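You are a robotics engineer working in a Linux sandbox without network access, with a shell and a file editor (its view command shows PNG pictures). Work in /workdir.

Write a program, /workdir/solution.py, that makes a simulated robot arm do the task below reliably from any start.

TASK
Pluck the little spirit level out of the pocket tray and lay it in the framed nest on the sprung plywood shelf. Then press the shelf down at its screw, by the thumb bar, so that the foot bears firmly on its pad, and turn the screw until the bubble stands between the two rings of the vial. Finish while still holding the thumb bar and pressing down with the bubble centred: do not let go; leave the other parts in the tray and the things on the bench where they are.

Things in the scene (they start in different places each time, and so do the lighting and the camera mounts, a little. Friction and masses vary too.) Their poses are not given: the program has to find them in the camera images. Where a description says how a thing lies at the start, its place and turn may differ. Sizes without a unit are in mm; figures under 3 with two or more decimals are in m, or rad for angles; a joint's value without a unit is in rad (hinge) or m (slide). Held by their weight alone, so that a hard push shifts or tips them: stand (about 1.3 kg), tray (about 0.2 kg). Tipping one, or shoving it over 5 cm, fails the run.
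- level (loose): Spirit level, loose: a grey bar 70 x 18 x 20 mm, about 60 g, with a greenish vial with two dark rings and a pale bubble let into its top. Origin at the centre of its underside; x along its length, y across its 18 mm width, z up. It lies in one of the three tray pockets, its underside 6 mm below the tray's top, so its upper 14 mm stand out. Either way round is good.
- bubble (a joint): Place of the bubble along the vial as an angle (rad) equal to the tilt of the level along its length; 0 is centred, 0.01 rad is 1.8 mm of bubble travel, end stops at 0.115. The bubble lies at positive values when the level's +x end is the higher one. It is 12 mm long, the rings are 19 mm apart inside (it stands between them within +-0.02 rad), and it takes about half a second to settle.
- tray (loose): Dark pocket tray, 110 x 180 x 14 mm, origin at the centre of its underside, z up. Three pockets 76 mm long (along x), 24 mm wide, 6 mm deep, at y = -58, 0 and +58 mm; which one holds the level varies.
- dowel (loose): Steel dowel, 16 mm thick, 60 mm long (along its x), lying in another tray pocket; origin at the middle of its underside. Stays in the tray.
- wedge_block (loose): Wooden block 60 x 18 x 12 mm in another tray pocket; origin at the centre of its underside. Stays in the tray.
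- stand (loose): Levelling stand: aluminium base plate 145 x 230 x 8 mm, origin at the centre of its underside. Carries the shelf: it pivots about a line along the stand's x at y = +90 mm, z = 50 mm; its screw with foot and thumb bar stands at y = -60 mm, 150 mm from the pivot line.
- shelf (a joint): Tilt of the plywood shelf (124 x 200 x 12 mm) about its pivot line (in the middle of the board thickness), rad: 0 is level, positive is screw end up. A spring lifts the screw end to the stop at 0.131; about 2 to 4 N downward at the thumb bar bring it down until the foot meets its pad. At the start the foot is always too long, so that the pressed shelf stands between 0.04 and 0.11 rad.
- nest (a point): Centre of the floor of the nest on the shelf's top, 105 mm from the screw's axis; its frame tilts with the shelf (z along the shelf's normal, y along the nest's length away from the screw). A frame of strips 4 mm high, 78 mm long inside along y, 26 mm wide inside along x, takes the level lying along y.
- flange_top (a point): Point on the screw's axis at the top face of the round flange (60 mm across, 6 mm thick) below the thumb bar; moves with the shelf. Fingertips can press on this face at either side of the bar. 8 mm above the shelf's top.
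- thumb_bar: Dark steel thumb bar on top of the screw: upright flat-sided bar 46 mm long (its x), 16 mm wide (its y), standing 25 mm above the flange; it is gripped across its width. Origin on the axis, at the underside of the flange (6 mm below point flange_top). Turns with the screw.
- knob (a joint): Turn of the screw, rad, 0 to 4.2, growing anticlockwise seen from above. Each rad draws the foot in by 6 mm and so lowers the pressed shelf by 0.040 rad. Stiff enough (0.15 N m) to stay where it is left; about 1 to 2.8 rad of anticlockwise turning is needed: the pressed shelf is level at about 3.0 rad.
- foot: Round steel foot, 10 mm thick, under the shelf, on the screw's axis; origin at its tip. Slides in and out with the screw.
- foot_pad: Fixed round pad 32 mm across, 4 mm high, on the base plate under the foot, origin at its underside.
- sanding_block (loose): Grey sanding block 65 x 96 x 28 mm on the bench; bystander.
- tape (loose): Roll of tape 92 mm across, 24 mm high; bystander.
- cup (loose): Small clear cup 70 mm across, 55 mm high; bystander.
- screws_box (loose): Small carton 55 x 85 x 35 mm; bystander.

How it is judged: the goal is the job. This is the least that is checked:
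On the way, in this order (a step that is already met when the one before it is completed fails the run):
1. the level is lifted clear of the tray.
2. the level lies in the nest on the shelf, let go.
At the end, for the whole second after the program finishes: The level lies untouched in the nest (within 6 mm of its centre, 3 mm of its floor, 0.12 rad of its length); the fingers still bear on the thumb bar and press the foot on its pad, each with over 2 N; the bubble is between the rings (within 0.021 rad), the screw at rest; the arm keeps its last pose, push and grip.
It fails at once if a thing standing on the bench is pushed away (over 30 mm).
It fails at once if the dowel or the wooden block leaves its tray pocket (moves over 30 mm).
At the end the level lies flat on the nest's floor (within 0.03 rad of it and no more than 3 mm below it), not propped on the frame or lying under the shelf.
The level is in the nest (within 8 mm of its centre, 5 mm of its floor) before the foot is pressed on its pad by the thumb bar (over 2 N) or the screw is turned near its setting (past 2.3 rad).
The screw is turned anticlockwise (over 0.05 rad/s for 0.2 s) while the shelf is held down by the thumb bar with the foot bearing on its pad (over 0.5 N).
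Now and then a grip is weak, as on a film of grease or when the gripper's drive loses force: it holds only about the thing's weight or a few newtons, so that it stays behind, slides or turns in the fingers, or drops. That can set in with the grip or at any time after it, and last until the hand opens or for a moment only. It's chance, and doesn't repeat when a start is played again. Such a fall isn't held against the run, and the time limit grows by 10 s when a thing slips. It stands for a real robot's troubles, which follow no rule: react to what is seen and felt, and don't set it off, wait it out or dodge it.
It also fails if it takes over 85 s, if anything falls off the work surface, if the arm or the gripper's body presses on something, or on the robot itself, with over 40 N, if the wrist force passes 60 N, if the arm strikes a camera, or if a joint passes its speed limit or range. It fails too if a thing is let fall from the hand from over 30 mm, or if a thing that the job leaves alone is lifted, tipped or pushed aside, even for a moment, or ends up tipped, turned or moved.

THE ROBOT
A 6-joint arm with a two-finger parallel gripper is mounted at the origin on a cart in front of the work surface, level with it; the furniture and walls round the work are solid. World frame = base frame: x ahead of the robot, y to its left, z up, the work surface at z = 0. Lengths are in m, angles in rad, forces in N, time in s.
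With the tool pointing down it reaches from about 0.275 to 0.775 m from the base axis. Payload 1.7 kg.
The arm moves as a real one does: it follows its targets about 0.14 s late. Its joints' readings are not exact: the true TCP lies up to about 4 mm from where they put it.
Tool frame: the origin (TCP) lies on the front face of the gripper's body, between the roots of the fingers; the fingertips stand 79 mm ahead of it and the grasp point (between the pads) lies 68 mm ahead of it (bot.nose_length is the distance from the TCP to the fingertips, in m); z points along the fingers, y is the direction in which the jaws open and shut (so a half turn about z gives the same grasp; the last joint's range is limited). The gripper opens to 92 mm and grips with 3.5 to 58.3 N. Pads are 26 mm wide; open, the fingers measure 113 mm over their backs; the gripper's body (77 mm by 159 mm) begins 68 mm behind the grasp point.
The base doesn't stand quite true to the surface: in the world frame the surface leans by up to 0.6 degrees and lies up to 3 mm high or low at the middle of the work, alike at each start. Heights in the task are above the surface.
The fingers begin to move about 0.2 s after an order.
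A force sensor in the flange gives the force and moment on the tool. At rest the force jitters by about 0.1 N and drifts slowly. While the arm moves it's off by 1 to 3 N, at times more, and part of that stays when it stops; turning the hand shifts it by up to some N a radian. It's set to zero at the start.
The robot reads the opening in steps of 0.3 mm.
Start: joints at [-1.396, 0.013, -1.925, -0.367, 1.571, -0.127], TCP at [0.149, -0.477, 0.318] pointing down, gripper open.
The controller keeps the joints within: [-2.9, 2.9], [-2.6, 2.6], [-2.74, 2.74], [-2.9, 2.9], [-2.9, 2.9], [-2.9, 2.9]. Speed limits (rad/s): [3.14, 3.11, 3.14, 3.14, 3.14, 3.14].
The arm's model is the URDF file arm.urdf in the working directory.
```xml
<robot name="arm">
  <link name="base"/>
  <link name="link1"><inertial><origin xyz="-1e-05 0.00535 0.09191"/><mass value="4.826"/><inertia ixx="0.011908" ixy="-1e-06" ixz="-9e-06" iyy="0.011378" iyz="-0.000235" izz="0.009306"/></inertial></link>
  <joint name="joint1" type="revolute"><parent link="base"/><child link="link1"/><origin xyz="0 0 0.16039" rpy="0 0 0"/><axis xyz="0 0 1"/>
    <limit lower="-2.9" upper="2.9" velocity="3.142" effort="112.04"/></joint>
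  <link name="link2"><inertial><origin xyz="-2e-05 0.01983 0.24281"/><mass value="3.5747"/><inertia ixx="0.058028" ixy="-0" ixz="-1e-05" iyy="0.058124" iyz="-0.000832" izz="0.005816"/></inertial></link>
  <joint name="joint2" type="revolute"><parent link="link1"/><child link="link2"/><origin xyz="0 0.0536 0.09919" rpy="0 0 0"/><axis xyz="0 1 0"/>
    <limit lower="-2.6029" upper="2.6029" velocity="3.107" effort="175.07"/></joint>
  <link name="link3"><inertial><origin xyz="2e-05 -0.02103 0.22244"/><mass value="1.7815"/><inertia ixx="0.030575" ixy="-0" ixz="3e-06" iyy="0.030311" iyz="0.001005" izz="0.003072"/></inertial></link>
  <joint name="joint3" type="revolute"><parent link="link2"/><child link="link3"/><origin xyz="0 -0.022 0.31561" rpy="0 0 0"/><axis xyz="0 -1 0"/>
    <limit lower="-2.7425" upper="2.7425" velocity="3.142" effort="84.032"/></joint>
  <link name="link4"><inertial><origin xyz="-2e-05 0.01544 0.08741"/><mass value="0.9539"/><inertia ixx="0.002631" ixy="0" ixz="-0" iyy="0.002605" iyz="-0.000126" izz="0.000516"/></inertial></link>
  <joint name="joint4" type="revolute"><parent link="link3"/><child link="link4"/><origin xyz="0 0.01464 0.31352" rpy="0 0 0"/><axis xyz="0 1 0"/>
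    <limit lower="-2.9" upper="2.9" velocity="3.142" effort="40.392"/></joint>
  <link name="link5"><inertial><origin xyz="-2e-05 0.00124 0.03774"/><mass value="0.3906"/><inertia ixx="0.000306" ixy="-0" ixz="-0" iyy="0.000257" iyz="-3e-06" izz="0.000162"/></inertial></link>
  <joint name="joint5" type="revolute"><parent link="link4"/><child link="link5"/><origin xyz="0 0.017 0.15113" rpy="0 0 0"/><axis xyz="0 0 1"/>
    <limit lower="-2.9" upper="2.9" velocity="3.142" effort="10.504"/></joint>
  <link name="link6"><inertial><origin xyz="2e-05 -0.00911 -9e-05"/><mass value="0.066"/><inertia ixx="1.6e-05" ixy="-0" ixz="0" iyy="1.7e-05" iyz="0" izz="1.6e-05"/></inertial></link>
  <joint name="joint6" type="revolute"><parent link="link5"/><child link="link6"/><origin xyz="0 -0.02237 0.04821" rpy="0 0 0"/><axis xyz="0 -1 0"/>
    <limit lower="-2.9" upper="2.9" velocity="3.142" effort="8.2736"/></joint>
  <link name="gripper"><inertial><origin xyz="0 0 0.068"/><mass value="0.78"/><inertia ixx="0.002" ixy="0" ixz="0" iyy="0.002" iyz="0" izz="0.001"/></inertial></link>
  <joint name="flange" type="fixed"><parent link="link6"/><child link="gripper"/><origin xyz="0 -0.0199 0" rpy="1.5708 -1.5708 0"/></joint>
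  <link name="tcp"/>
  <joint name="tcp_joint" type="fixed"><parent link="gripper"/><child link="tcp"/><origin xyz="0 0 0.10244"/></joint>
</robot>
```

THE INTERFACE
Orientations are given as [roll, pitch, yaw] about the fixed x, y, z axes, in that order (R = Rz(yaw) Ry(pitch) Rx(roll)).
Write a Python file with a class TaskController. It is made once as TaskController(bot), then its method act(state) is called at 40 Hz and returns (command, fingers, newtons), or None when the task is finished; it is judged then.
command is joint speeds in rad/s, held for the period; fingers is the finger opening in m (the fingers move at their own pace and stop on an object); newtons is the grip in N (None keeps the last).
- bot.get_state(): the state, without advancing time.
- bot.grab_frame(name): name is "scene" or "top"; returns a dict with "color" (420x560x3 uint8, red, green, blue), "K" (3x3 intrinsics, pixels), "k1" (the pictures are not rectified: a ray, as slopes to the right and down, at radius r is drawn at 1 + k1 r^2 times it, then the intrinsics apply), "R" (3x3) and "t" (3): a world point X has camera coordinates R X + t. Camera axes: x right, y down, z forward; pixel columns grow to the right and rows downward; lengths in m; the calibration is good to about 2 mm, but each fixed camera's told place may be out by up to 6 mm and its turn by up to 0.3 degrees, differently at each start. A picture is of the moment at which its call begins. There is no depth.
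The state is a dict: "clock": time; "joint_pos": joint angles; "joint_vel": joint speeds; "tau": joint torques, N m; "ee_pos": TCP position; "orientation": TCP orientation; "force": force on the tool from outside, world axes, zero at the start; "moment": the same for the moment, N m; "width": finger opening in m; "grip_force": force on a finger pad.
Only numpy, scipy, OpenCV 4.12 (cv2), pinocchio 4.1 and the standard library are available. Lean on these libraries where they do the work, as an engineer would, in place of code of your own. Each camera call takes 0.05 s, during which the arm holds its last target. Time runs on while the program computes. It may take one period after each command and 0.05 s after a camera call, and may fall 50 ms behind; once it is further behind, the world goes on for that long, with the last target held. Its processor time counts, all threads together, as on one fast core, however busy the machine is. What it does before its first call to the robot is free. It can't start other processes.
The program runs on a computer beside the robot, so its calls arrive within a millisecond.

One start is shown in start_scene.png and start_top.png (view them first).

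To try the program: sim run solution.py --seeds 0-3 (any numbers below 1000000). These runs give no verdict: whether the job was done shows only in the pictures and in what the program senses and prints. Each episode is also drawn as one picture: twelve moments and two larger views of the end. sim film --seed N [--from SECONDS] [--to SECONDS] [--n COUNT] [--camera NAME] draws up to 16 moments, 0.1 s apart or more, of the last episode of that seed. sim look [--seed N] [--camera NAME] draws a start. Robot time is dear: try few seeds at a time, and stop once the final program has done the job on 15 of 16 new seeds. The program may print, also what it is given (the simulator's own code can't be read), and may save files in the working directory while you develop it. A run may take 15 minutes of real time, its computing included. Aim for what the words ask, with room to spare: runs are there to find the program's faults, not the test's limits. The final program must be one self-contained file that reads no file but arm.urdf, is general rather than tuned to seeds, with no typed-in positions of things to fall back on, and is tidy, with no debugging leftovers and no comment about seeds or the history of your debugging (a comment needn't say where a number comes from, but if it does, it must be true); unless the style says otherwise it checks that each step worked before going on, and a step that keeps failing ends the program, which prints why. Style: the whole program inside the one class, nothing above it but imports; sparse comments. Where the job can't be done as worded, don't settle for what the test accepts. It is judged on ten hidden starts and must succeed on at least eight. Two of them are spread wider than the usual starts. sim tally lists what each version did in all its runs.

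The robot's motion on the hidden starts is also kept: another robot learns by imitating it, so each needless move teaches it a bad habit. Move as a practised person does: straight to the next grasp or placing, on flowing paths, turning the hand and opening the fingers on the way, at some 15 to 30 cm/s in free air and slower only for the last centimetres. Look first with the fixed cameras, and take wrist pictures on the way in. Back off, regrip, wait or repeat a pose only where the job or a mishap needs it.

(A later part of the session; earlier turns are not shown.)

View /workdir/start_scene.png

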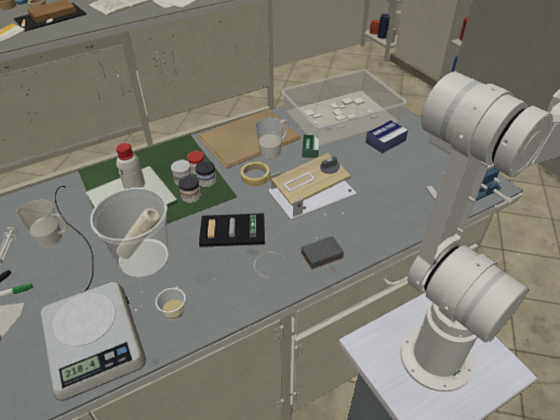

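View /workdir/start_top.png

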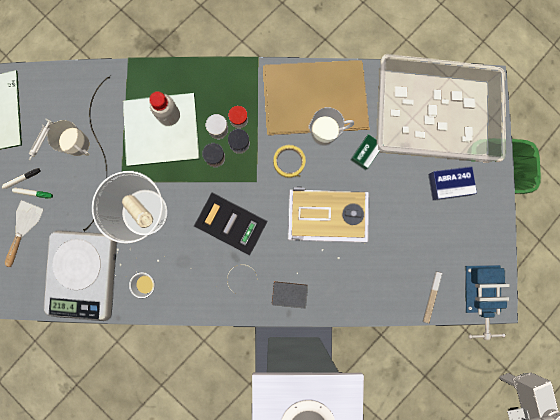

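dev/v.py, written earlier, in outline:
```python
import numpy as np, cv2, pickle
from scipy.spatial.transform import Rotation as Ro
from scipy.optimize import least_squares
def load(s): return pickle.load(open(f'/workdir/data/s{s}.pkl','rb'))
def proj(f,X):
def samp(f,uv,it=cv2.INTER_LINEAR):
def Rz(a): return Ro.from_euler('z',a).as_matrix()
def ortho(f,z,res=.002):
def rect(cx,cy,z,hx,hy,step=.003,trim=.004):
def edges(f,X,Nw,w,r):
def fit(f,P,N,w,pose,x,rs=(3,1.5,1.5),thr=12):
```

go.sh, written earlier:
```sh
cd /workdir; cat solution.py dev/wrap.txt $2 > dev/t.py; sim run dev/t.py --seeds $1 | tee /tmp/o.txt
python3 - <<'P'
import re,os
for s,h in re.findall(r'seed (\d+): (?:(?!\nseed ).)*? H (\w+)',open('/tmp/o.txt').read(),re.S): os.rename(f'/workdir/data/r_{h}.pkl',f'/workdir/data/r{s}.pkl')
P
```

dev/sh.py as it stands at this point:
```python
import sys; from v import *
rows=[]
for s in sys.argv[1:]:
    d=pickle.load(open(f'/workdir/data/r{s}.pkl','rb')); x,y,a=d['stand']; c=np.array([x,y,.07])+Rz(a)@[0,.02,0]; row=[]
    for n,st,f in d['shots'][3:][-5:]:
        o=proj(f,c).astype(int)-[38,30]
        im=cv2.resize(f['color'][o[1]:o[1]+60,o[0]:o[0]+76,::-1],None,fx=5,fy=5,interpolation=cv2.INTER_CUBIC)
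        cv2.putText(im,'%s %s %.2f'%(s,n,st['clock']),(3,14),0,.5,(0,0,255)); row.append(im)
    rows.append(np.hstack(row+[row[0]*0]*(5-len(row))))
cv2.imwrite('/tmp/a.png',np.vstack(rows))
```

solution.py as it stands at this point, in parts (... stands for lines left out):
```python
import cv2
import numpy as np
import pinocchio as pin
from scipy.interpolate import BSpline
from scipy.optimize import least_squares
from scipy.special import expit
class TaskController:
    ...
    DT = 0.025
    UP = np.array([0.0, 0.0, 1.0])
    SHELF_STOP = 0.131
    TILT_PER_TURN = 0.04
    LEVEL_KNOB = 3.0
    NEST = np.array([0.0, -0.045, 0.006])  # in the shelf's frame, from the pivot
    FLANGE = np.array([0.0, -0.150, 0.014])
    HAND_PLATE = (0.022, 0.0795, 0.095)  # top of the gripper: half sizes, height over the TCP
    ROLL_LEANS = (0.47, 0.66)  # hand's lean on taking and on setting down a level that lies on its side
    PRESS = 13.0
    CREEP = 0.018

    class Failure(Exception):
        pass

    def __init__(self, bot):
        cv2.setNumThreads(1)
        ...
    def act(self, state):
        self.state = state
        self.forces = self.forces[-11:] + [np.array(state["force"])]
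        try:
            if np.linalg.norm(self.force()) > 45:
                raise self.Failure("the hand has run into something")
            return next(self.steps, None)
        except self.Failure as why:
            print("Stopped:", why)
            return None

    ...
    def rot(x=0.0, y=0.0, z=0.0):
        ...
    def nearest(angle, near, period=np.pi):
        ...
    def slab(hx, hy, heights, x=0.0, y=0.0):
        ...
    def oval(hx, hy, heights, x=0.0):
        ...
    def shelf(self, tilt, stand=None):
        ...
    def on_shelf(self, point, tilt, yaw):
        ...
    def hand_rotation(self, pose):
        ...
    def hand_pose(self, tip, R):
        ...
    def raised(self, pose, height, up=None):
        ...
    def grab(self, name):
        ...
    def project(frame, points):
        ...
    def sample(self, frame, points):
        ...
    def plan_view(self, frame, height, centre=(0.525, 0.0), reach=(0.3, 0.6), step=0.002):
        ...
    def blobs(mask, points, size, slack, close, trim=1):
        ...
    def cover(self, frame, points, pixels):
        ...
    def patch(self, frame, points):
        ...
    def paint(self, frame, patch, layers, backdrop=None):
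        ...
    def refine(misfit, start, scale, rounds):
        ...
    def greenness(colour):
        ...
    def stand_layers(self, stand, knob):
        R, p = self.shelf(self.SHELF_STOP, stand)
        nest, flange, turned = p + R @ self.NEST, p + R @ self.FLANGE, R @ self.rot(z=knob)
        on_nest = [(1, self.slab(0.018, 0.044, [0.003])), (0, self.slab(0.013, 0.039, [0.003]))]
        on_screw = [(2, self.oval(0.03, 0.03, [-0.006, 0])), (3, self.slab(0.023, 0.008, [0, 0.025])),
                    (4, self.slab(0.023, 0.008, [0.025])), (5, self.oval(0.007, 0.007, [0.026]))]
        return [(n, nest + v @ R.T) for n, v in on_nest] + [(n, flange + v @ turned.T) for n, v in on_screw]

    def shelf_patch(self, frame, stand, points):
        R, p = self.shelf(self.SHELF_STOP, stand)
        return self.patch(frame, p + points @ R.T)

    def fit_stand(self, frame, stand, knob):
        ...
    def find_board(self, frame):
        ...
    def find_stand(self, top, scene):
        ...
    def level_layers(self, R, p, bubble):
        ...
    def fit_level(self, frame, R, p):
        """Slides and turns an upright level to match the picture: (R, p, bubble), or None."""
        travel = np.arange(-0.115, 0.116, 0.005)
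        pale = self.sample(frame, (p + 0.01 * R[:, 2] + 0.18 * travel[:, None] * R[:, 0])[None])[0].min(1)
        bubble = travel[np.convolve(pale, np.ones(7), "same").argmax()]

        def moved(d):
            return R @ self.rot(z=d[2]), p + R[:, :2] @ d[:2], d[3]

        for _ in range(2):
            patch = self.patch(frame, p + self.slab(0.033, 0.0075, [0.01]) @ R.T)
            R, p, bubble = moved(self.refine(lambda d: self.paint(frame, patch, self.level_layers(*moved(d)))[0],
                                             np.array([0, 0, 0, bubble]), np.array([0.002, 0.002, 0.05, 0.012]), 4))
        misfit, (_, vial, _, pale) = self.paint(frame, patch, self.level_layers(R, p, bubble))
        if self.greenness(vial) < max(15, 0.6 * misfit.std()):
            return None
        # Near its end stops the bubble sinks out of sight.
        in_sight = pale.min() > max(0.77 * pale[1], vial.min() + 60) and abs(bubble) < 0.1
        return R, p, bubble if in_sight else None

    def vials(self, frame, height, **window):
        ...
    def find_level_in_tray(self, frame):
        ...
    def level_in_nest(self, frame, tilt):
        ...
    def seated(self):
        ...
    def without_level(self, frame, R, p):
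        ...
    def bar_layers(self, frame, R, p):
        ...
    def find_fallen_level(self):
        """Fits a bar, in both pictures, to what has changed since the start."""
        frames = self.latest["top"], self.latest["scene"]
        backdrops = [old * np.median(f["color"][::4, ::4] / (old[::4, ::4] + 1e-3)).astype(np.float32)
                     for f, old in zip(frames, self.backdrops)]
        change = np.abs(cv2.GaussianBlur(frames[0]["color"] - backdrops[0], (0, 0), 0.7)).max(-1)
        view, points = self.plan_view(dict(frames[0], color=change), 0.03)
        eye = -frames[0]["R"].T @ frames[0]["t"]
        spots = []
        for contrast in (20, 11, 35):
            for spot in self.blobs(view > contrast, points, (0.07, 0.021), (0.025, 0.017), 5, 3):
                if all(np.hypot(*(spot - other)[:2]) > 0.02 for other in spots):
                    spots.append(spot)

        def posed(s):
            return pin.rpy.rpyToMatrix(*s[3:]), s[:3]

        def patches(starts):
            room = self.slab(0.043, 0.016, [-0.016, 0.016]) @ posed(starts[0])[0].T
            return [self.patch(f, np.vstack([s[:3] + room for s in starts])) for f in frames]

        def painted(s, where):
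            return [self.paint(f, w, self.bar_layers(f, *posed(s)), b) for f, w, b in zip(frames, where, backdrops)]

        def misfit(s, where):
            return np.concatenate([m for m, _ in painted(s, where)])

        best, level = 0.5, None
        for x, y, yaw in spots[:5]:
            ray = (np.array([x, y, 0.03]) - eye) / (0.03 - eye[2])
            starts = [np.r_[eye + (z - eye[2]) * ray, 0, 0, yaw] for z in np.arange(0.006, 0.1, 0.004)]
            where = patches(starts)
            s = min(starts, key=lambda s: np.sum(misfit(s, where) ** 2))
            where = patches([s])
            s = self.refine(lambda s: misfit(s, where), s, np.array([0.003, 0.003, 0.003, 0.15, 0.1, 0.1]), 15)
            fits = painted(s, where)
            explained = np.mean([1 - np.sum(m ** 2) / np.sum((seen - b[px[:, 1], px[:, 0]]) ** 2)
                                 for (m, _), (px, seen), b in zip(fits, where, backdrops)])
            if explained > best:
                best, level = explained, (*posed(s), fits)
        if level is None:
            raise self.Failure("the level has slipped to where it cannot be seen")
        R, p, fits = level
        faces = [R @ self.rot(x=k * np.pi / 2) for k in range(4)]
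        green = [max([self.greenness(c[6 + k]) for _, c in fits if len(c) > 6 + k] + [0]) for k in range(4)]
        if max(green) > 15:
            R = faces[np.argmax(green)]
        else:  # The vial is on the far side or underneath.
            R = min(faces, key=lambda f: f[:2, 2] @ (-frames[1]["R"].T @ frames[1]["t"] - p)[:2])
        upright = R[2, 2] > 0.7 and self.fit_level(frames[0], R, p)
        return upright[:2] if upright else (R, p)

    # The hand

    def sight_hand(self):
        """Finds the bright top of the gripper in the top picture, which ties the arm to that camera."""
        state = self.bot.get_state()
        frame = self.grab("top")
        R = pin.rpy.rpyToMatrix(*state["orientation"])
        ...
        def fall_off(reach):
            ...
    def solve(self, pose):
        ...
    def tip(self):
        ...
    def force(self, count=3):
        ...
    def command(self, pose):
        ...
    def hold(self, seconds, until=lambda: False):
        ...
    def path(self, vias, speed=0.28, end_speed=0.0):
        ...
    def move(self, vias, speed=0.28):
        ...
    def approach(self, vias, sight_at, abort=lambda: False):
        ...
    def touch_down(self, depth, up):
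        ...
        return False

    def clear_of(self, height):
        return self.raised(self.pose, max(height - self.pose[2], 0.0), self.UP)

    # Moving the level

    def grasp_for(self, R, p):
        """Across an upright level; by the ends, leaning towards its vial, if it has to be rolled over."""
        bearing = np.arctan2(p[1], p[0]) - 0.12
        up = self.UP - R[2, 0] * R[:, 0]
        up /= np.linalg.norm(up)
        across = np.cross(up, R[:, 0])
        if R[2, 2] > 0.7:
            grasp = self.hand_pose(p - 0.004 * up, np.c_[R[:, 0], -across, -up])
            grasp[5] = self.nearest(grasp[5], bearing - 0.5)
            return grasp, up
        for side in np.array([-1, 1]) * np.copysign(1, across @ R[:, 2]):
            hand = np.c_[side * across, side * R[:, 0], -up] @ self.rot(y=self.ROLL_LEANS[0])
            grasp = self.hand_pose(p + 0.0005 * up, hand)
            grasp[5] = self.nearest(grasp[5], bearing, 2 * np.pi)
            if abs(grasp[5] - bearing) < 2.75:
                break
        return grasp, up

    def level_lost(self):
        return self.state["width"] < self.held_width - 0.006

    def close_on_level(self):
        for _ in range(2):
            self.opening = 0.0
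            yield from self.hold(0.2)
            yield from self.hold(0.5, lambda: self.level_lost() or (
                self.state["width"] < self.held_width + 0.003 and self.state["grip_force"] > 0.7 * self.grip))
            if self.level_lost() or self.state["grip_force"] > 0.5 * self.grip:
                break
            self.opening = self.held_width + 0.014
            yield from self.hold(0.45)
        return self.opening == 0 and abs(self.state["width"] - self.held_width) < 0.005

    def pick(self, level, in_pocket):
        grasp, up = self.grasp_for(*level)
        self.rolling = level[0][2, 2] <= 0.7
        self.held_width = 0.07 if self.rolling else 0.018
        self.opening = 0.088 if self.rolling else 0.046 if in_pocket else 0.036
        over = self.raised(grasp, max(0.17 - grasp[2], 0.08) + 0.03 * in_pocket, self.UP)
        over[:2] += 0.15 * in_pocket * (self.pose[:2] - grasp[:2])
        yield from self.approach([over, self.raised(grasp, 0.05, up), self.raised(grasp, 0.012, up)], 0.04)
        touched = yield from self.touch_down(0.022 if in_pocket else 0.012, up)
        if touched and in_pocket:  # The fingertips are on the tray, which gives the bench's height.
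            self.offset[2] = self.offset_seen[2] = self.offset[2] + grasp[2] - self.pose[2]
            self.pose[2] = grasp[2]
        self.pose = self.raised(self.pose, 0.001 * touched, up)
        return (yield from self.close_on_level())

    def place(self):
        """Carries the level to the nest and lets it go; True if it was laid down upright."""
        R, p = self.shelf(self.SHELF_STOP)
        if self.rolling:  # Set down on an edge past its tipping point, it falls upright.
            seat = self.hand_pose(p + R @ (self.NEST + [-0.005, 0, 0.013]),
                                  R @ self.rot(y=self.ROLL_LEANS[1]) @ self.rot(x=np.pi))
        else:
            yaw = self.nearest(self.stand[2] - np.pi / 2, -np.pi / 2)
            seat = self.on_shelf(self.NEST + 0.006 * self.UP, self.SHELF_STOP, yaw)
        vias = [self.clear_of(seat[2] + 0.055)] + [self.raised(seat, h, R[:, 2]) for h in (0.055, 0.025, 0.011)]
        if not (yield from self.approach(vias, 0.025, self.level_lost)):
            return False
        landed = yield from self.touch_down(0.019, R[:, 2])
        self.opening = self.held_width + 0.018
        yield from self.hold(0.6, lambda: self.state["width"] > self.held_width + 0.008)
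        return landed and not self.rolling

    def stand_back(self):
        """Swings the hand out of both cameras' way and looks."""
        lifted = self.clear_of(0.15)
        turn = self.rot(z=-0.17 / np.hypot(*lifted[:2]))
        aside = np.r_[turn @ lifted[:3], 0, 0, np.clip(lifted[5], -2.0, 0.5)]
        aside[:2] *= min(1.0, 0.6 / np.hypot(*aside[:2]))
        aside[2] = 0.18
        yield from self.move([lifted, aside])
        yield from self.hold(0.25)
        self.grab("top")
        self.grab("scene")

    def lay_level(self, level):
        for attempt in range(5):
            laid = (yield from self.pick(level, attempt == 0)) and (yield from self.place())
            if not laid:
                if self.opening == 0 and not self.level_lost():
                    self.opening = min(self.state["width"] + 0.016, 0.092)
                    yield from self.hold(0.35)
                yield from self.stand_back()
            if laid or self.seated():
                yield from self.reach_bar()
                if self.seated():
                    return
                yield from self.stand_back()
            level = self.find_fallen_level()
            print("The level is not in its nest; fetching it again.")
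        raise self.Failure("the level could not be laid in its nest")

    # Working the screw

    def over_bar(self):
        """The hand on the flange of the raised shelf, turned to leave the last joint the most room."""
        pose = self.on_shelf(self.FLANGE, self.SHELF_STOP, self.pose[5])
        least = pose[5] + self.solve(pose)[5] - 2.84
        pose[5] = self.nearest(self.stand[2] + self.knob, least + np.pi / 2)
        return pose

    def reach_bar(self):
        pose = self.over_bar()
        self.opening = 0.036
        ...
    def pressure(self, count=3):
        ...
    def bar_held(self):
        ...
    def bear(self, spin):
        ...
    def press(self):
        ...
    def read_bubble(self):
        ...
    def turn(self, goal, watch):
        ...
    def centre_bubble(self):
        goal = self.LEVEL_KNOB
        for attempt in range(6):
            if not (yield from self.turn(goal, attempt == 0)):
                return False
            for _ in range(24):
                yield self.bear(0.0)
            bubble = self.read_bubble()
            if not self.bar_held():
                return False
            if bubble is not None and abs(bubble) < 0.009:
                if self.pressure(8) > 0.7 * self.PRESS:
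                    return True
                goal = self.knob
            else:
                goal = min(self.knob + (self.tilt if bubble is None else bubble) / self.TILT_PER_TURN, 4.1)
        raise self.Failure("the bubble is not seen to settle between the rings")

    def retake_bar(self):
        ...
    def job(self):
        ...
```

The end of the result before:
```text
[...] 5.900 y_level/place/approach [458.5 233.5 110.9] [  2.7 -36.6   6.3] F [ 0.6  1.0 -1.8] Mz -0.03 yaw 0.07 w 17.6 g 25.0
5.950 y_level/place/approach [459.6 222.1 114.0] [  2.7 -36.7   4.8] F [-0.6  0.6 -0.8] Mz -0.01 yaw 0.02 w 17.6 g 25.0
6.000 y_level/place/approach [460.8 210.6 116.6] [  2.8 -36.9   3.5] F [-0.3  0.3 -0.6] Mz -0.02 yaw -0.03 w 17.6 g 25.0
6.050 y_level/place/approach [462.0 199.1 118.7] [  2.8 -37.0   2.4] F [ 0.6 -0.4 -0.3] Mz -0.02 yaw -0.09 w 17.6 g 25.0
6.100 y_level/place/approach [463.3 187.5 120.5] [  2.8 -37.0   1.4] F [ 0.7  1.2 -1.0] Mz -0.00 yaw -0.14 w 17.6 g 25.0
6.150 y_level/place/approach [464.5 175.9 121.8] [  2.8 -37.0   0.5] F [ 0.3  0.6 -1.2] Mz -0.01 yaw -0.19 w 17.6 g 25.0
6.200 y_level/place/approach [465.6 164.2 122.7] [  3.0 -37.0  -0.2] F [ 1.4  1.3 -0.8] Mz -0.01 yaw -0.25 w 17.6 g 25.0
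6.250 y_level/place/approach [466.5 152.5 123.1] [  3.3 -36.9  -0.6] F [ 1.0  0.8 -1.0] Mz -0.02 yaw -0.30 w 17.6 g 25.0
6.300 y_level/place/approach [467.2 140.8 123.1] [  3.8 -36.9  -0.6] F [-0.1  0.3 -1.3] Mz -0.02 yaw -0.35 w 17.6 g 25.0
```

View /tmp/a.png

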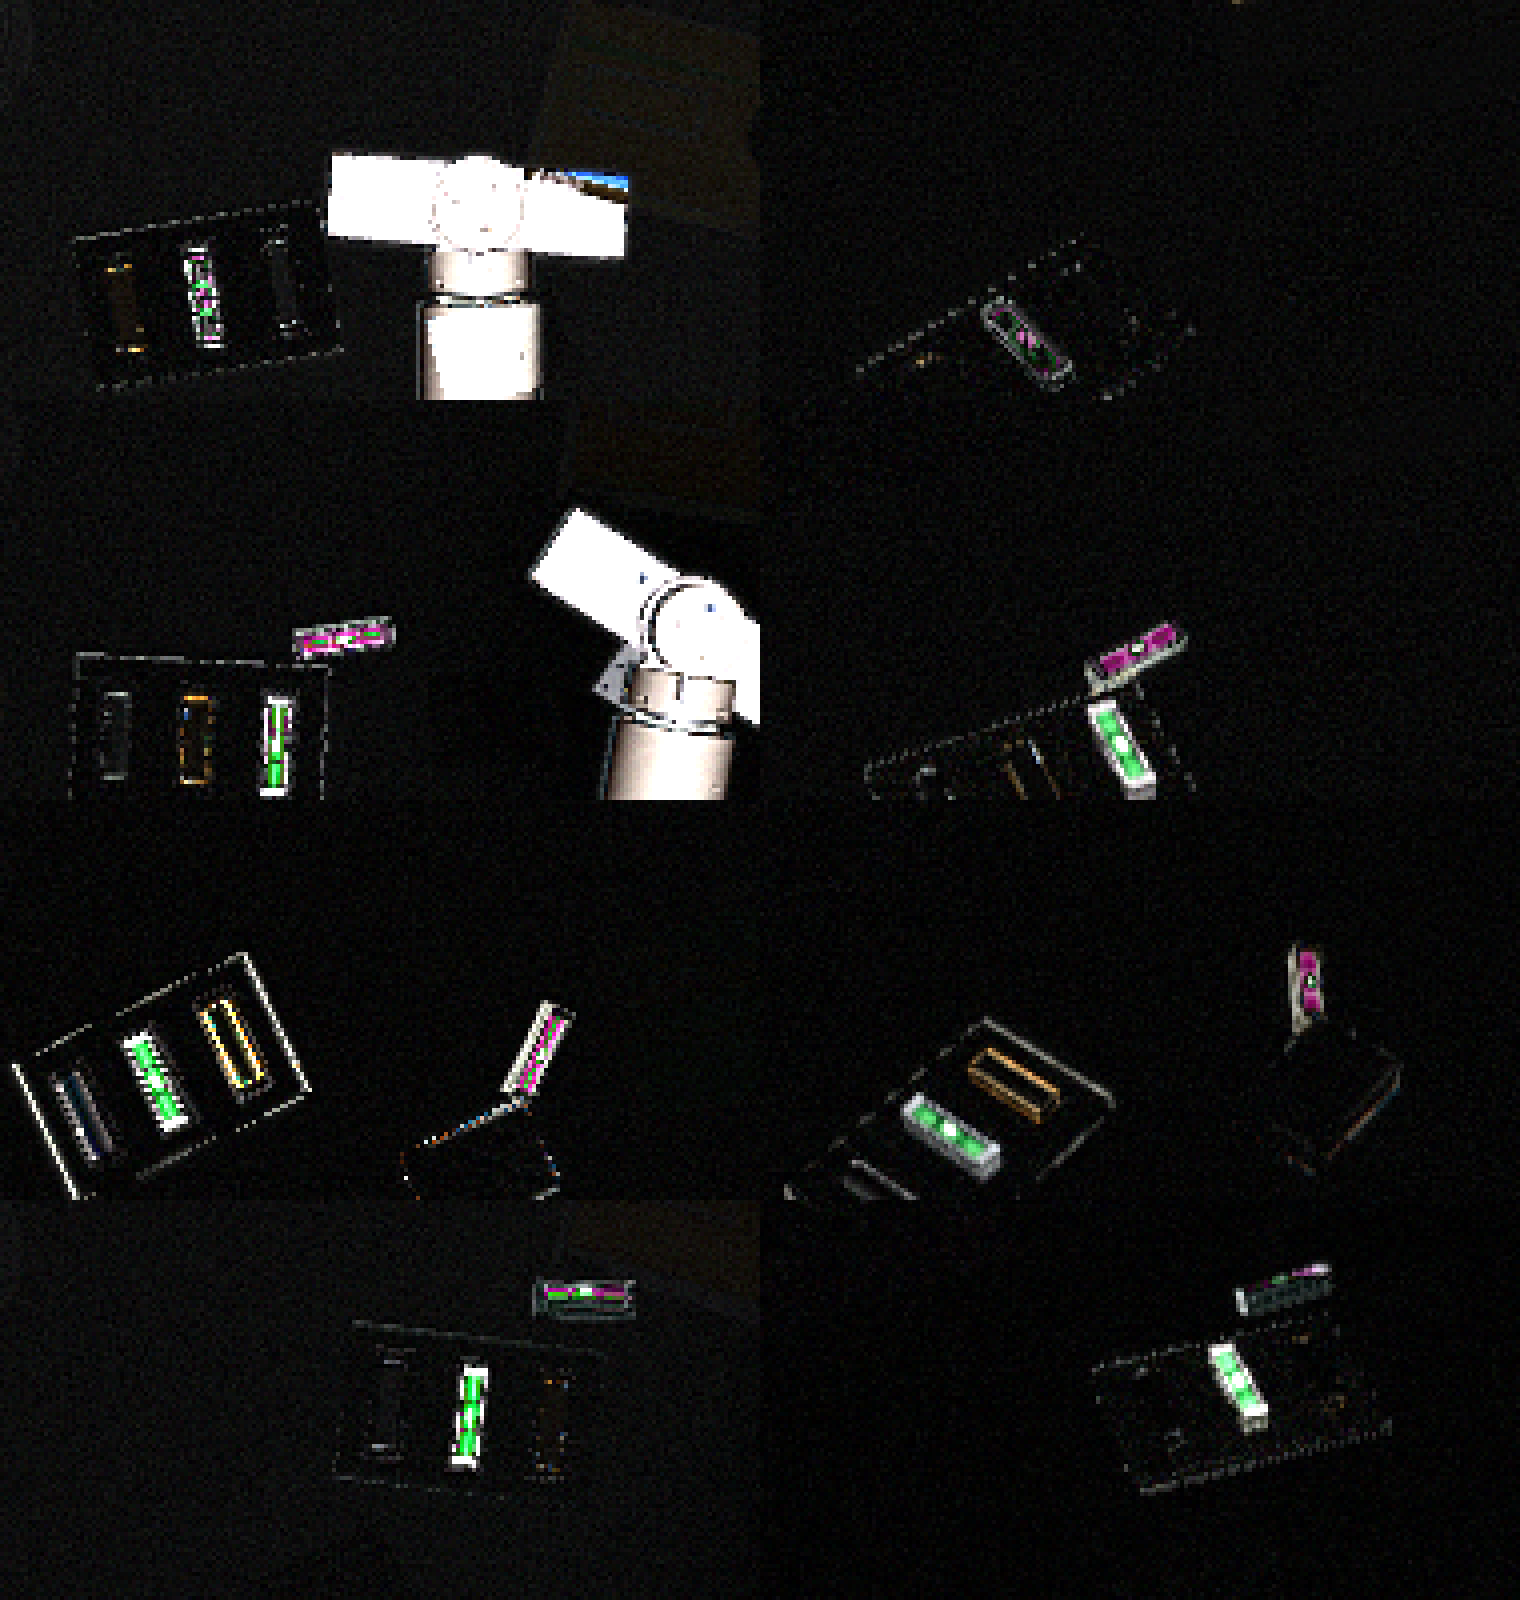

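```bash
cd /workdir; python3 - <<'E'
s=open('solution.py').read()
def rep(a,b):
    global s
    assert s.count(a)==1,a
    s=s.replace(a,b)
def between(a,b,new):
    global s
    i=s.index(a); j=s.index(b,i); s=s[:i]+new+s[j:]
rep('''    ROLL_LEANS = (0.47, 0.66)  # hand's lean on taking and on setting down a level that lies on its side
''','''    NEST_LEANS = (-0.35, 0.66)  # how far the wrist may lean towards and away from the base at the nest
''')
rep("CREEP = 0.018","CREEP = 0.015")
between("        change = np.abs(cv2.Gauss","        def posed",'''        now, old = (cv2.GaussianBlur(image, (0, 0), 0.6) for image in (frames[0]["color"], backdrops[0]))
        near = cv2.getStructuringElement(cv2.MORPH_CROSS, (3, 3))
        change = np.maximum(now - cv2.dilate(old, near), cv2.erode(old, near) - now).max(-1)
        view, points = self.plan_view(dict(frames[0], color=change), 0.03)
        eye = -frames[0]["R"].T @ frames[0]["t"]
        spots = []
        for spot in self.vials(frames[0], 0.03) + [blob for contrast in (14, 7, 28) for blob in self.blobs(
                view > contrast, points, (0.068, 0.02), (0.025, 0.016), 7, 3)]:
            if all(np.hypot(*(spot - other)[:2]) > 0.02 for other in spots):
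                spots.append(spot)

''')
between("        best, level = 0.5, None","    # The hand",'''        best, level = 0.45, None
        for x, y, yaw in spots[:5]:
            ray = (np.array([x, y, 0.03]) - eye) / (0.03 - eye[2])
            starts = [np.r_[eye + (z - eye[2]) * ray, 0, 0, yaw] for z in np.arange(0.006, 0.1, 0.004)]
            where = patches(starts)
            s = min(starts, key=lambda s: np.sum(misfit(s, where) ** 2))
            where = patches([s])
            s = self.refine(lambda s: misfit(s, where), s, np.array([0.003, 0.003, 0.003, 0.15, 0.1, 0.1]), 15)
            fits = painted(s, where)
            changed = [np.sum((seen - b[px[:, 1], px[:, 0]]) ** 2) for (px, seen), b in zip(where, backdrops)]
            explained = np.mean([1 - np.sum(m ** 2) / total for (m, _), total in zip(fits, changed)])
            green = [max([self.greenness(c[6 + k]) for _, c in fits if len(c) > 6 + k] + [0]) for k in range(4)]
            score = explained * (2 if max(green) > 15 else 1)
            if score > best:
                best, level = score, (*posed(s), green)
        if level is None:
            raise self.Failure("the level has slipped to where it cannot be seen")
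        R, p, green = level
        p[2] = max(p[2], 0.009)
        faces = [R @ self.rot(x=k * np.pi / 2) for k in range(4)]
        if max(green) > 15:
            R = faces[np.argmax(green)]
        else:  # The vial is on the far side or underneath.
            R = min(faces, key=lambda f: f[:2, 2] @ (-frames[1]["R"].T @ frames[1]["t"] - p)[:2])
        roll = np.arctan2(R[2, 1], R[2, 2])
        if abs(self.nearest(roll, 0, np.pi / 2)) < 0.3:
            R = R @ self.rot(x=-self.nearest(roll, 0, np.pi / 2))
        upright = abs(roll) < 0.3 and self.fit_level(frames[0], R, p)
        return upright[:2] if upright else (R, p)

''')
between("    def grasp_for(","    def level_lost",'''    def grasps(self, R, p, first):
        """Ways to take the level: across it, or by its ends with a lean that rolls it upright."""
        axis = R[:, 0]
        up = self.UP - axis[2] * axis
        up /= np.linalg.norm(up)
        across = np.cross(up, axis)
        bearing = np.arctan2(p[1], p[0]) - 0.12
        for side in (1, -1):
            for shift in (0, -0.012, 0.012, -0.022, 0.022) if R[2, 2] > 0.7 else ():
                pose = self.hand_pose(p - 0.004 * up + side * shift * axis, np.c_[side * axis, -side * across, -up])
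                pose[5] = self.nearest(pose[5], bearing, 2 * np.pi)
                yield dict(pose=pose, up=up, width=0.018, opening=0.046 if first else 0.034, shift=shift,
                           cost=20 * abs(shift) + 0.1 * abs(pose[5] - bearing + 0.5), twist=pose[5] - bearing)
            for lean in (0, -0.25, 0.25, -0.47, 0.47):
                pose = self.hand_pose(p, np.c_[side * across, side * axis, -up] @ self.rot(y=lean))
                pose[5] = self.nearest(pose[5], bearing, 2 * np.pi)
                roll = np.arctan2(-side * across @ R[:, 2], up @ R[:, 2]) - lean
                nest_lean = np.clip(roll, *self.NEST_LEANS)
                yield dict(pose=pose, up=up, width=0.07, opening=0.088, lean=nest_lean, roll=roll - nest_lean,
                           cost=1 + abs(lean) + abs(nest_lean) + 4 * abs(roll - nest_lean), twist=pose[5] - bearing)

    def hindrance(self, grasp, floor):
        """Endless if the hand would meet the stand, else the share of its fingertips over other things."""
        pose, half = grasp["pose"], grasp["opening"] / 2
        tips = np.array([(x, s * y, 0) for x in (-0.013, 0, 0.013) for y in (half, half + 0.011) for s in (-1, 1)])
        body = np.mgrid[-0.055:0.023:9j, -0.08:0.08:17j, -self.nose:0:1j].reshape(3, -1).T
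        hand = pose[:3] + np.vstack([tips - h * self.UP for h in np.linspace(0, self.nose, 8)] + [body]) \\
            @ self.hand_rotation(pose).T
        x, y, z = ((hand - [*self.stand[:2], 0]) @ self.rot(z=self.stand[2])).T
        board = (abs(x) < 0.065) & (abs(y - 0.007) < 0.104) & (z < 0.048 + self.SHELF_STOP * (0.09 - y))
        brackets = (abs(abs(x) - 0.069) < 0.011) & (abs(y - 0.09) < 0.019) & (z < 0.068)
        screw = (np.hypot(x, y + 0.055) < 0.033) & (z < 0.11)
        if (board | brackets | screw).any() or abs(grasp["twist"]) > 2.75:
            return np.inf
        under = self.sample(dict(self.latest["top"], color=self.backdrops[0]), np.vstack([floor, hand[:len(tips)]])[None])[0]
        return np.mean(np.abs(under[1:] - under[0]).max(1) > 30)

    def choose_grasp(self, R, p, first):
        grasps = list(self.grasps(R, p, first))
        costs = [g["cost"] + (0 if first else 4 * self.hindrance(g, p)) for g in grasps]
        if min(costs) == np.inf:
            raise self.Failure("the level lies too close under the stand to be taken")
        return grasps[np.argmin(costs)]

''')
between("    def level_lost","    def stand_back",'''    def level_lost(self):
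        return self.state["width"] < self.grasp["width"] - 0.006

    def close_on_level(self):
        width = self.grasp["width"]
        for _ in range(2):
            self.opening = 0.0
            yield from self.hold(0.2)
            yield from self.hold(0.5, lambda: self.level_lost() or (
                self.state["width"] < width + 0.003 and self.state["grip_force"] > 0.7 * self.grip))
            if self.level_lost() or self.state["grip_force"] > 0.5 * self.grip:
                return abs(self.state["width"] - width) < 0.005
            self.opening = width + 0.014
            yield from self.hold(0.45)
        return False

    def pick(self, level, first):
        self.grasp = self.choose_grasp(*level, first)
        pose, up, self.opening = self.grasp["pose"], self.grasp["up"], self.grasp["opening"]
        over = np.r_[pose[:2], 0.2 if first else 0.17, pose[3:]]
        over[:2] += 0.15 * first * (self.pose[:2] - pose[:2])
        gap = 0.012 if first else 0.026
        yield from self.approach([over, self.raised(pose, 0.05, up), self.raised(pose, gap, up)], 0.04)
        if (yield from self.touch_down(gap + 0.01 * first, up)):
            if first:  # The fingertips are on the tray, which gives the bench's height.
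                self.offset[2] = self.offset_seen[2] = self.offset[2] + pose[2] - self.pose[2]
                self.pose[2] = pose[2]
            self.pose = self.raised(self.pose, 0.002, up)
        return (yield from self.close_on_level())

    def place(self):
        """Carries the level to the nest and lets it go; True if that went as meant with a grip across it."""
        R, p = self.shelf(self.SHELF_STOP)
        grasp = self.grasp
        if "shift" in grasp:
            seat = self.on_shelf(self.NEST + [0, -grasp["shift"], 0.006], self.SHELF_STOP,
                                 self.nearest(self.stand[2] - np.pi / 2, self.stand[2] - np.pi / 2))
        else:  # Set down on an edge, short of its tipping point, the level falls upright.
            roll = grasp["roll"]
            middle = [np.clip(-0.012 * roll, -0.005, 0.005), 0, 0.009 * abs(np.sin(roll)) + 0.01 * abs(np.cos(roll))]
            seat = self.hand_pose(p + R @ (self.NEST + middle), R @ self.rot(y=grasp["lean"]) @ self.rot(x=np.pi))
        vias = [self.clear_of(seat[2] + 0.055)] + [self.raised(seat, h, R[:, 2]) for h in (0.055, 0.025, 0.011)]
        if not (yield from self.approach(vias, 0.025, self.level_lost)):
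            return False
        landed = yield from self.touch_down(0.019, R[:, 2])
        self.opening = grasp["width"] + 0.018
        yield from self.hold(0.6, lambda: self.state["width"] > grasp["width"] + 0.008)
        return landed and "shift" in grasp

''')
rep('''self.SHELF_STOP,
                                 self.nearest(self.stand[2] - np.pi / 2, self.stand[2] - np.pi / 2))''','''self.SHELF_STOP, self.stand[2] - np.pi / 2)''')
open('solution.py','w').write(s)
s=open('dev/wrap.txt').read()
rep("    def act(s, st):","""    def choose_grasp(s,*a):
        r=Base.choose_grasp(s,*a)
        if not a[2]: s.say('grasp',{k:np.round(v,3).tolist() for k,v in r.items() if k!='up'})
        return r
    def act(s, st):""")
open('dev/wrap.txt','w').write(s)
E
cat > dev/off2.py <<'E'
import sys,time,os; sys.path.insert(0,'/workdir'); os.chdir('/workdir')
from v import *
from solution import TaskController
for s in sys.argv[1:]:
    d=pickle.load(open(f'/workdir/data/r{s}.pkl','rb')); q=[]
    class B:
        nose_length=.0793
        def grab_frame(s,n): return q.pop(0)
    c=TaskController(B()); q+=[d['shots'][0][2],d['shots'][1][2]]
    top,sc=c.grab('top'),c.grab('scene'); c.find_stand(top,sc); L=c.find_level_in_tray(top); c.backdrops=[c.without_level(f,*L) for f in (top,sc)]
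    for i in [i for i,(n,_,_) in enumerate(d['shots']) if n=='scene'][1:]:
        q+=[d['shots'][i-1][2],d['shots'][i][2]]; c.grab('top'); c.grab('scene'); t=time.time()
        try:
            R,p=c.find_fallen_level(); print(s,p,R[:,0].round(2),R[:,2].round(2),round(time.time()-t,2)); g=c.choose_grasp(R,p,False); print('   ',{k:np.round(v,3).tolist() for k,v in g.items() if k!='up'})
        except c.Failure as e: print(s,e)
E
cd dev; python3 off2.py 12 13 14 15
```

```text
12 [0.4273 0.2776 0.013 ] [0.98 0.19 0.03] [-0.03 -0.01  1.  ] 0.19
    {'pose': [0.427, 0.278, 0.009, 0.006, -0.028, 0.196], 'width': 0.018, 'opening': 0.034, 'shift': 0, 'cost': 0.024, 'twist': -0.26}
13 [0.4745 0.1787 0.0119] [-0.15  0.99 -0.04] [-0.    0.04  1.  ] 0.18
    {'pose': [0.475, 0.179, 0.008, -0.035, -0.005, -1.42], 'width': 0.018, 'opening': 0.034, 'shift': 0, 'cost': 0.116, 'twist': -1.66}
14 [0.4623 0.0393 0.0114] [-0.89  0.45  0.01] [ 0.01 -0.01  1.  ] 0.21
    {'pose': [0.462, 0.039, 0.007, 0.005, 0.011, -0.466], 'width': 0.018, 'opening': 0.034, 'shift': 0, 'cost': 0.007, 'twist': -0.431}
14 the level has slipped to where it cannot be seen
14 the level has slipped to where it cannot be seen
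14 the level has slipped to where it cannot be seen
14 the level has slipped to where it cannot be seen
15 [0.5705 0.0079 0.0122] [-0.01  1.    0.07] [ 0.53 -0.05  0.84] 0.2
    {'pose': [0.571, 0.008, 0.012, 0.071, -0.249, 0.006], 'width': 0.07, 'opening': 0.088, 'lean': -0.35, 'roll': -0.463, 'cost': 3.452, 'twist': 0.112}
```

```bash
cd /workdir; python3 - <<'E'
s=open('solution.py').read()
def rep(a,b):
    global s
    assert s.count(a)==1,a
    s=s.replace(a,b)
rep("NEST_LEANS = (-0.35, 0.66)","NEST_LEANS = (-0.45, 0.66)")
rep("for lean in (0, -0.25, 0.25, -0.47, 0.47):","for lean in (0, -0.25, 0.25, -0.45, 0.45, -0.6, 0.6):")
rep('''        under = self.sample(''','''        try:
            self.solve(pose)
        except self.Failure:
            return np.inf
        if self.data.oMi[4].translation[2] < 0.09:
            return np.inf
        under = self.sample(''')
rep('"""Endless if the hand would meet the stand, else the share of its fingertips over other things."""','"""Infinite if the arm cannot get there freely, else the share of the fingertips over other things."""')
rep('''            raise self.Failure("the level has slipped to where it cannot be seen")
        R, p, green''','''            return None
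        R, p, green''')
rep('''            level = self.find_fallen_level()
            print("The level is not in its nest; fetching it again.")
''','''            print("The level is not in its nest; fetching it again.")
            level = self.find_fallen_level()
            if level is None:
                yield from self.stand_back()
                level = self.find_fallen_level()
            if level is None:
                raise self.Failure("the level has slipped to where it cannot be seen")
''')
rep('"the level lies too close under the stand to be taken"','"the level lies where the hand cannot get at it"')
rep("for attempt in range(5):\n            laid","for attempt in range(6):\n            laid")
open('solution.py','w').write(s)
s=open('dev/wrap.txt').read()
rep("s.say('fallen',r[1].round(4),'x',r[0][:,0].round(2),'z',r[0][:,2].round(2))","r and s.say('fallen',r[1].round(4),'x',r[0][:,0].round(2),'z',r[0][:,2].round(2))")
open('dev/wrap.txt','w').write(s)
E
cat > dev/side.txt <<'E'

Logged = TaskController
class TaskController(Logged):
    def choose_grasp(s,R,p,first):
        if not first: return Logged.choose_grasp(s,R,p,first)
        sg=1 if int(abs(s.stand[0])*1e5)%2 else -1
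        g=min((g for g in s.grasps(R,p,first) if 'lean' in g and abs(g['lean']+sg*.45)<.01 and abs(g['roll'])<.01),key=lambda g:abs(g['twist']))
        g['lean']=.66 if sg>0 else -.55; g['roll']=-sg*.9
        print('forced',sg,g['pose'].round(2)); return g
    def pick(s,level,first):
        if not first: return (yield from Logged.pick(s,level,first))
        s.grasp=s.choose_grasp(*level,first); pose=s.grasp['pose']; s.opening=.09
        flat=np.r_[pose[:3],0,0,-.5]
        yield from s.approach([np.r_[pose[:2],.2,flat[3:]],s.raised(flat,.09)],.04)
        s.offset_seen[2]=-.0042
        yield from s.move([s.raised(pose,.09,s.UP),s.raised(pose,.03,s.UP),s.raised(pose,.003,s.UP)],.15)
        return (yield from s.close_on_level())
E
bash dev/go.sh 13-16 dev/drop.txt | grep -v drawn;  bash dev/go.sh 17-19 dev/side.txt | grep -v drawn
```

```text
seed 13: ran (20.31 s, 0.21 s of it while the program computed)
  peaks (forces smoothed over 0.04 s; joint_speed as a share of its limit): {'wrist_N': 16.14, 'joint_speed': 0.38}
  printed:
    3.38 sight True [4.  3.5 0. ]
    drop at 5.3083
    7.06 nest none
    The level is not in its nest; fetching it again.
    7.18 fallen [0.4385 0.1595 0.009 ] x [-0.87  0.5  -0.  ] z [-0.  0.  1.]
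    7.18 grasp {'pose': [0.438, 0.16, 0.005, -0.0, -0.001, -0.525], 'width': 0.018, 'opening': 0.034, 'shift': 0, 'cost': 0.025, 'twist': -0.754}
    8.43 sight True [ 4.1  3.5 -4.4]
    12.73 sight True [ 7.5  2.7 -4.4]
    15.28 sight True [ 6.7  1.6 -4.4]
    15.58 nest [-1.1  2.6] yaw 0.002 bubble None tilt 0.131 knob 1.48
    17.83 nest [-2.3  3.7] yaw -0.012 bubble 0.0263 tilt 0.029 knob 2.50
    19.01 nest [-2.4  4.7] yaw -0.014 bubble 0.0023 tilt 0.013 knob 2.89
    Done: the bubble is between the rings and the shelf is held down.
    19.01 end maxF 17.8 F [-1.8 -5.1 13.7] w 0.0158 g 35.0 H 427c17
seed 14: ran (29.62 s, 0.25 s of it while the program computed)
  peaks (forces smoothed over 0.04 s; joint_speed as a share of its limit): {'wrist_N': 19.48, 'joint_speed': 0.38}
  printed:
    3.75 sight True [-4.2  6.6  0. ]
    drop at 6.525
    8.30 nest none
    The level is not in its nest; fetching it again.
    8.43 fallen [0.4637 0.0425 0.0093] x [-0.84  0.54  0.1 ] z [ 0.08 -0.05  1.  ]
    8.43 grasp {'pose': [0.463, 0.043, 0.005, 0.052, 0.08, -0.574], 'width': 0.018, 'opening': 0.034, 'shift': 0, 'cost': 0.004, 'twist': -0.545}
    9.78 sight True [-2.6  5.2 -4.6]
    13.50 sight True [-2.7  5.8 -4.6]
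    15.82 sight True [-2.2  5.  -4.6]
    16.12 nest [-0.5 -3.9] yaw -0.017 bubble None tilt 0.131 knob 1.63
    The level is not in its nest; fetching it again.
    17.73 fallen [ 0.4917 -0.0795  0.0723] x [-0.24  0.96 -0.12] z [-0.03  0.11  0.99]
    17.73 grasp {'pose': [0.492, -0.08, 0.068, -0.113, -0.029, -1.323], 'width': 0.018, 'opening': 0.034, 'shift': 0, 'cost': 0.054, 'twist': -1.042}
    19.12 sight True [-2.2  5.4 -4.6]
    21.62 sight True [-2.7  5.7 -4.6]
    24.77 sight True [-2.2  5.1 -4.6]
    25.07 nest [-0.2 -0.8] yaw -0.000 bubble None tilt 0.131 knob 1.63
    27.25 nest [-0.3  0.1] yaw -0.000 bubble 0.0221 tilt 0.028 knob 2.50
    28.32 nest [-0.3 -0.1] yaw 0.007 bubble 0.0061 tilt 0.017 knob 2.78
    Done: the bubble is between the rings and the shelf is held down.
    28.32 end maxF 21.2 F [ 3.8 -6.1 12.9] w 0.0158 g 35.1 H b6e07f
seed 15: ran (8.69 s, 0.24 s of it while the program computed)
  peaks (forces smoothed over 0.04 s; joint_speed as a share of its limit): {'wrist_N': 7.75, 'joint_speed': 0.43}
  printed:
    3.09 sight True [-1.2  0.4  0. ]
    drop at 5.4917
    7.24 nest none
    The level is not in its nest; fetching it again.
    7.39 fallen [0.5709 0.0104 0.009 ] x [-0.11  0.99  0.02] z [ 0.   -0.02  1.  ]
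    Stopped: the level lies where the hand cannot get at it
    7.39 end maxF 13.4 F [0.6 0.1 0.2] w 0.0003 g 0.0 H 928907
seed 16: ran (27.06 s, 0.36 s of it while the program computed)
  peaks (forces smoothed over 0.04 s; joint_speed as a share of its limit): {'wrist_N': 17.67, 'joint_speed': 0.38}
  printed:
    3.91 sight True [-6.4 -3.3  0. ]
    drop at 5.5333
    7.36 nest none
    The level is not in its nest; fetching it again.
    7.47 fallen [0.5023 0.2908 0.0213] x [0.7  0.71 0.  ] z [-0. -0.  1.]
    7.47 grasp {'pose': [0.502, 0.291, 0.017, 0.002, -0.002, 0.788], 'width': 0.018, 'opening': 0.034, 'shift': 0, 'cost': 0.088, 'twist': 0.384}
    8.79 sight True [-6.1 -2.6 -4.4]
    13.17 nest none
    The level is not in its nest; fetching it again.
    13.26 fallen [0.503  0.2891 0.0221] x [ 0.73  0.68 -0.  ] z [0. 0. 1.]
    13.26 grasp {'pose': [0.503, 0.289, 0.018, -0.002, 0.002, 0.754], 'width': 0.018, 'opening': 0.034, 'shift': 0, 'cost': 0.085, 'twist': 0.353}
    14.43 sight True [-6.  -2.4 -4.4]
    19.51 sight True [-4.1 -4.9 -4.4]
    21.71 sight True [-4.5 -5.8 -4.4]
    22.01 nest [-2.6 -2.6] yaw 0.011 bubble None tilt 0.131 knob 0.79
    24.53 nest [-5.3  0.4] yaw -0.031 bubble 0.0286 tilt 0.031 knob 2.50
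    25.76 nest [-5.8 -0.8] yaw -0.024 bubble -0.004 tilt 0.013 knob 2.94
    Done: the bubble is between the rings and the shelf is held down.
    25.76 end maxF 21.8 F [ 5.3  8.7 16. ] w 0.0158 g 35.1 H 58d181
4 run
seed 17: ran (24.89 s, 0.27 s of it while the program computed)
  peaks (forces smoothed over 0.04 s; joint_speed as a share of its limit): {'wrist_N': 15.99, 'joint_speed': 0.57}
  printed:
    forced -1 [ 0.45  0.31  0.02 -0.44 -0.07  1.73]
    3.41 sight True [-6.5  3.2  0. ]
    12.71 nest [28.3  8.1] yaw 0.007 bubble None tilt 0.131 knob 1.21
    The level is not in its nest; fetching it again.
    12.89 fallen [ 0.6373 -0.1298  0.0753] x [ 0.08  0.99 -0.11] z [0.01 0.11 0.99]
    12.89 grasp {'pose': [0.637, -0.13, 0.071, -0.109, 0.009, -1.652], 'width': 0.018, 'opening': 0.034, 'shift': 0, 'cost': 0.083, 'twist': -1.331}
    14.44 sight True [-5.7  2.5 -4.2]
    17.64 sight True [-5.9  2.8 -4.2]
    19.77 sight True [-5.5  2.4 -4.2]
    20.07 nest [-0.7  0.8] yaw -0.004 bubble None tilt 0.131 knob 1.21
    22.42 nest [-1.3  1. ] yaw 0.003 bubble 0.0263 tilt 0.029 knob 2.50
    23.59 nest [-1.5  2.7] yaw 0.017 bubble 0.0074 tilt 0.014 knob 2.89
    Done: the bubble is between the rings and the shelf is held down.
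    23.59 end maxF 18.1 F [-1.7 -6.9 12.6] w 0.0158 g 34.9 H 6a7fd7
seed 18: ran (26.68 s, 0.18 s of it while the program computed)
  peaks (forces smoothed over 0.04 s; joint_speed as a share of its limit): {'wrist_N': 18.25, 'joint_speed': 0.65}
  printed:
    forced 1 [0.53 0.28 0.02 0.43 0.12 1.84]
    3.45 sight True [0.8 2.8 0. ]
    13.00 nest [-33.3  13.6] yaw -0.046 bubble 0.0069 tilt 0.131 knob 1.30
    The level is not in its nest; fetching it again.
    13.11 fallen [ 0.4419 -0.1197  0.0726] x [ 0.33  0.93 -0.14] z [0.05 0.13 0.99]
    13.11 grasp {'pose': [0.442, -0.12, 0.073, -0.128, 0.045, -0.338], 'width': 0.07, 'opening': 0.088, 'lean': -0.001, 'roll': 0.0, 'cost': 1.001, 'twist': 0.046}
    14.23 sight True [ 1.5  5.  -4.2]
    17.46 sight True [ 1.1  5.9 -4.2]
    20.08 nest [3.3 1.1] yaw -0.014 bubble None tilt 0.131 knob 1.30
    21.61 sight True [ 1.4  6.2 -4.2]
    21.91 nest [3.3 1.1] yaw -0.010 bubble None tilt 0.131 knob 1.30
    24.18 nest [1.6 2.1] yaw -0.004 bubble 0.0284 tilt 0.030 knob 2.50
    25.38 nest [1.4 2. ] yaw 0.003 bubble 0.0033 tilt 0.013 knob 2.93
    Done: the bubble is between the rings and the shelf is held down.
    25.38 end maxF 20.2 F [-0.4 -6.1 14.2] w 0.0158 g 35.0 H fc3af5
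seed 19: ran (38.12 s, 0.12 s of it while the program computed)
  peaks (forces smoothed over 0.04 s; joint_speed as a share of its limit): {'wrist_N': 17.7, 'joint_speed': 0.65}
  printed:
    forced 1 [0.53 0.23 0.02 0.45 0.   1.58]
    3.20 sight True [0.5 3.9 0. ]
    12.12 nest [-3.3  3.4] yaw 0.008 bubble None tilt 0.131 knob 0.48
    14.03 sight True [ 2.7  6.7 -4.2]
    14.32 nest [-1.8  4.2] yaw -0.002 bubble None tilt 0.131 knob 0.48
    The level is not in its nest; fetching it again.
    16.08 fallen [ 0.4991 -0.0965  0.0751] x [ 0.31  0.95 -0.11] z [0.03 0.11 0.99]
    16.08 grasp {'pose': [0.499, -0.097, 0.071, -0.107, 0.035, -1.884], 'width': 0.018, 'opening': 0.034, 'shift': 0, 'cost': 0.107, 'twist': -1.573}
    17.58 sight True [ 2.6  5.9 -4.2]
    20.06 sight True [ 2.6  6.9 -4.2]
    23.31 sight True [ 2.8  7.  -4.2]
    23.61 nest [-5.6 -1.7] yaw 0.002 bubble None tilt 0.131 knob 0.48
    The level is not in its nest; fetching it again.
    25.37 fallen [ 0.4978 -0.1024  0.0739] x [ 0.29  0.95 -0.12] z [0.04 0.11 0.99]
    25.37 grasp {'pose': [0.498, -0.103, 0.07, -0.115, 0.036, -1.871], 'width': 0.018, 'opening': 0.034, 'shift': 0, 'cost': 0.105, 'twist': -1.548}
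    26.84 sight True [ 2.6  6.  -4.2]
    29.34 sight True [ 2.8  7.1 -4.2]
    32.64 sight True [ 2.8  7.  -4.2]
    32.94 nest [-0.1 -1.3] yaw 0.006 bubble None tilt 0.131 knob 0.48
    35.62 nest [-0.4 -1.1] yaw 0.004 bubble 0.0273 tilt 0.029 knob 2.49
    36.82 nest [-0.3 -0.4] yaw 0.013 bubble -0.0011 tilt 0.012 knob 2.91
    Done: the bubble is between the rings and the shelf is held down.
    36.82 end maxF 18.4 F [-5.1 -3.4 13.2] w 0.0158 g 35.0 H 7fb5eb
3 run
```

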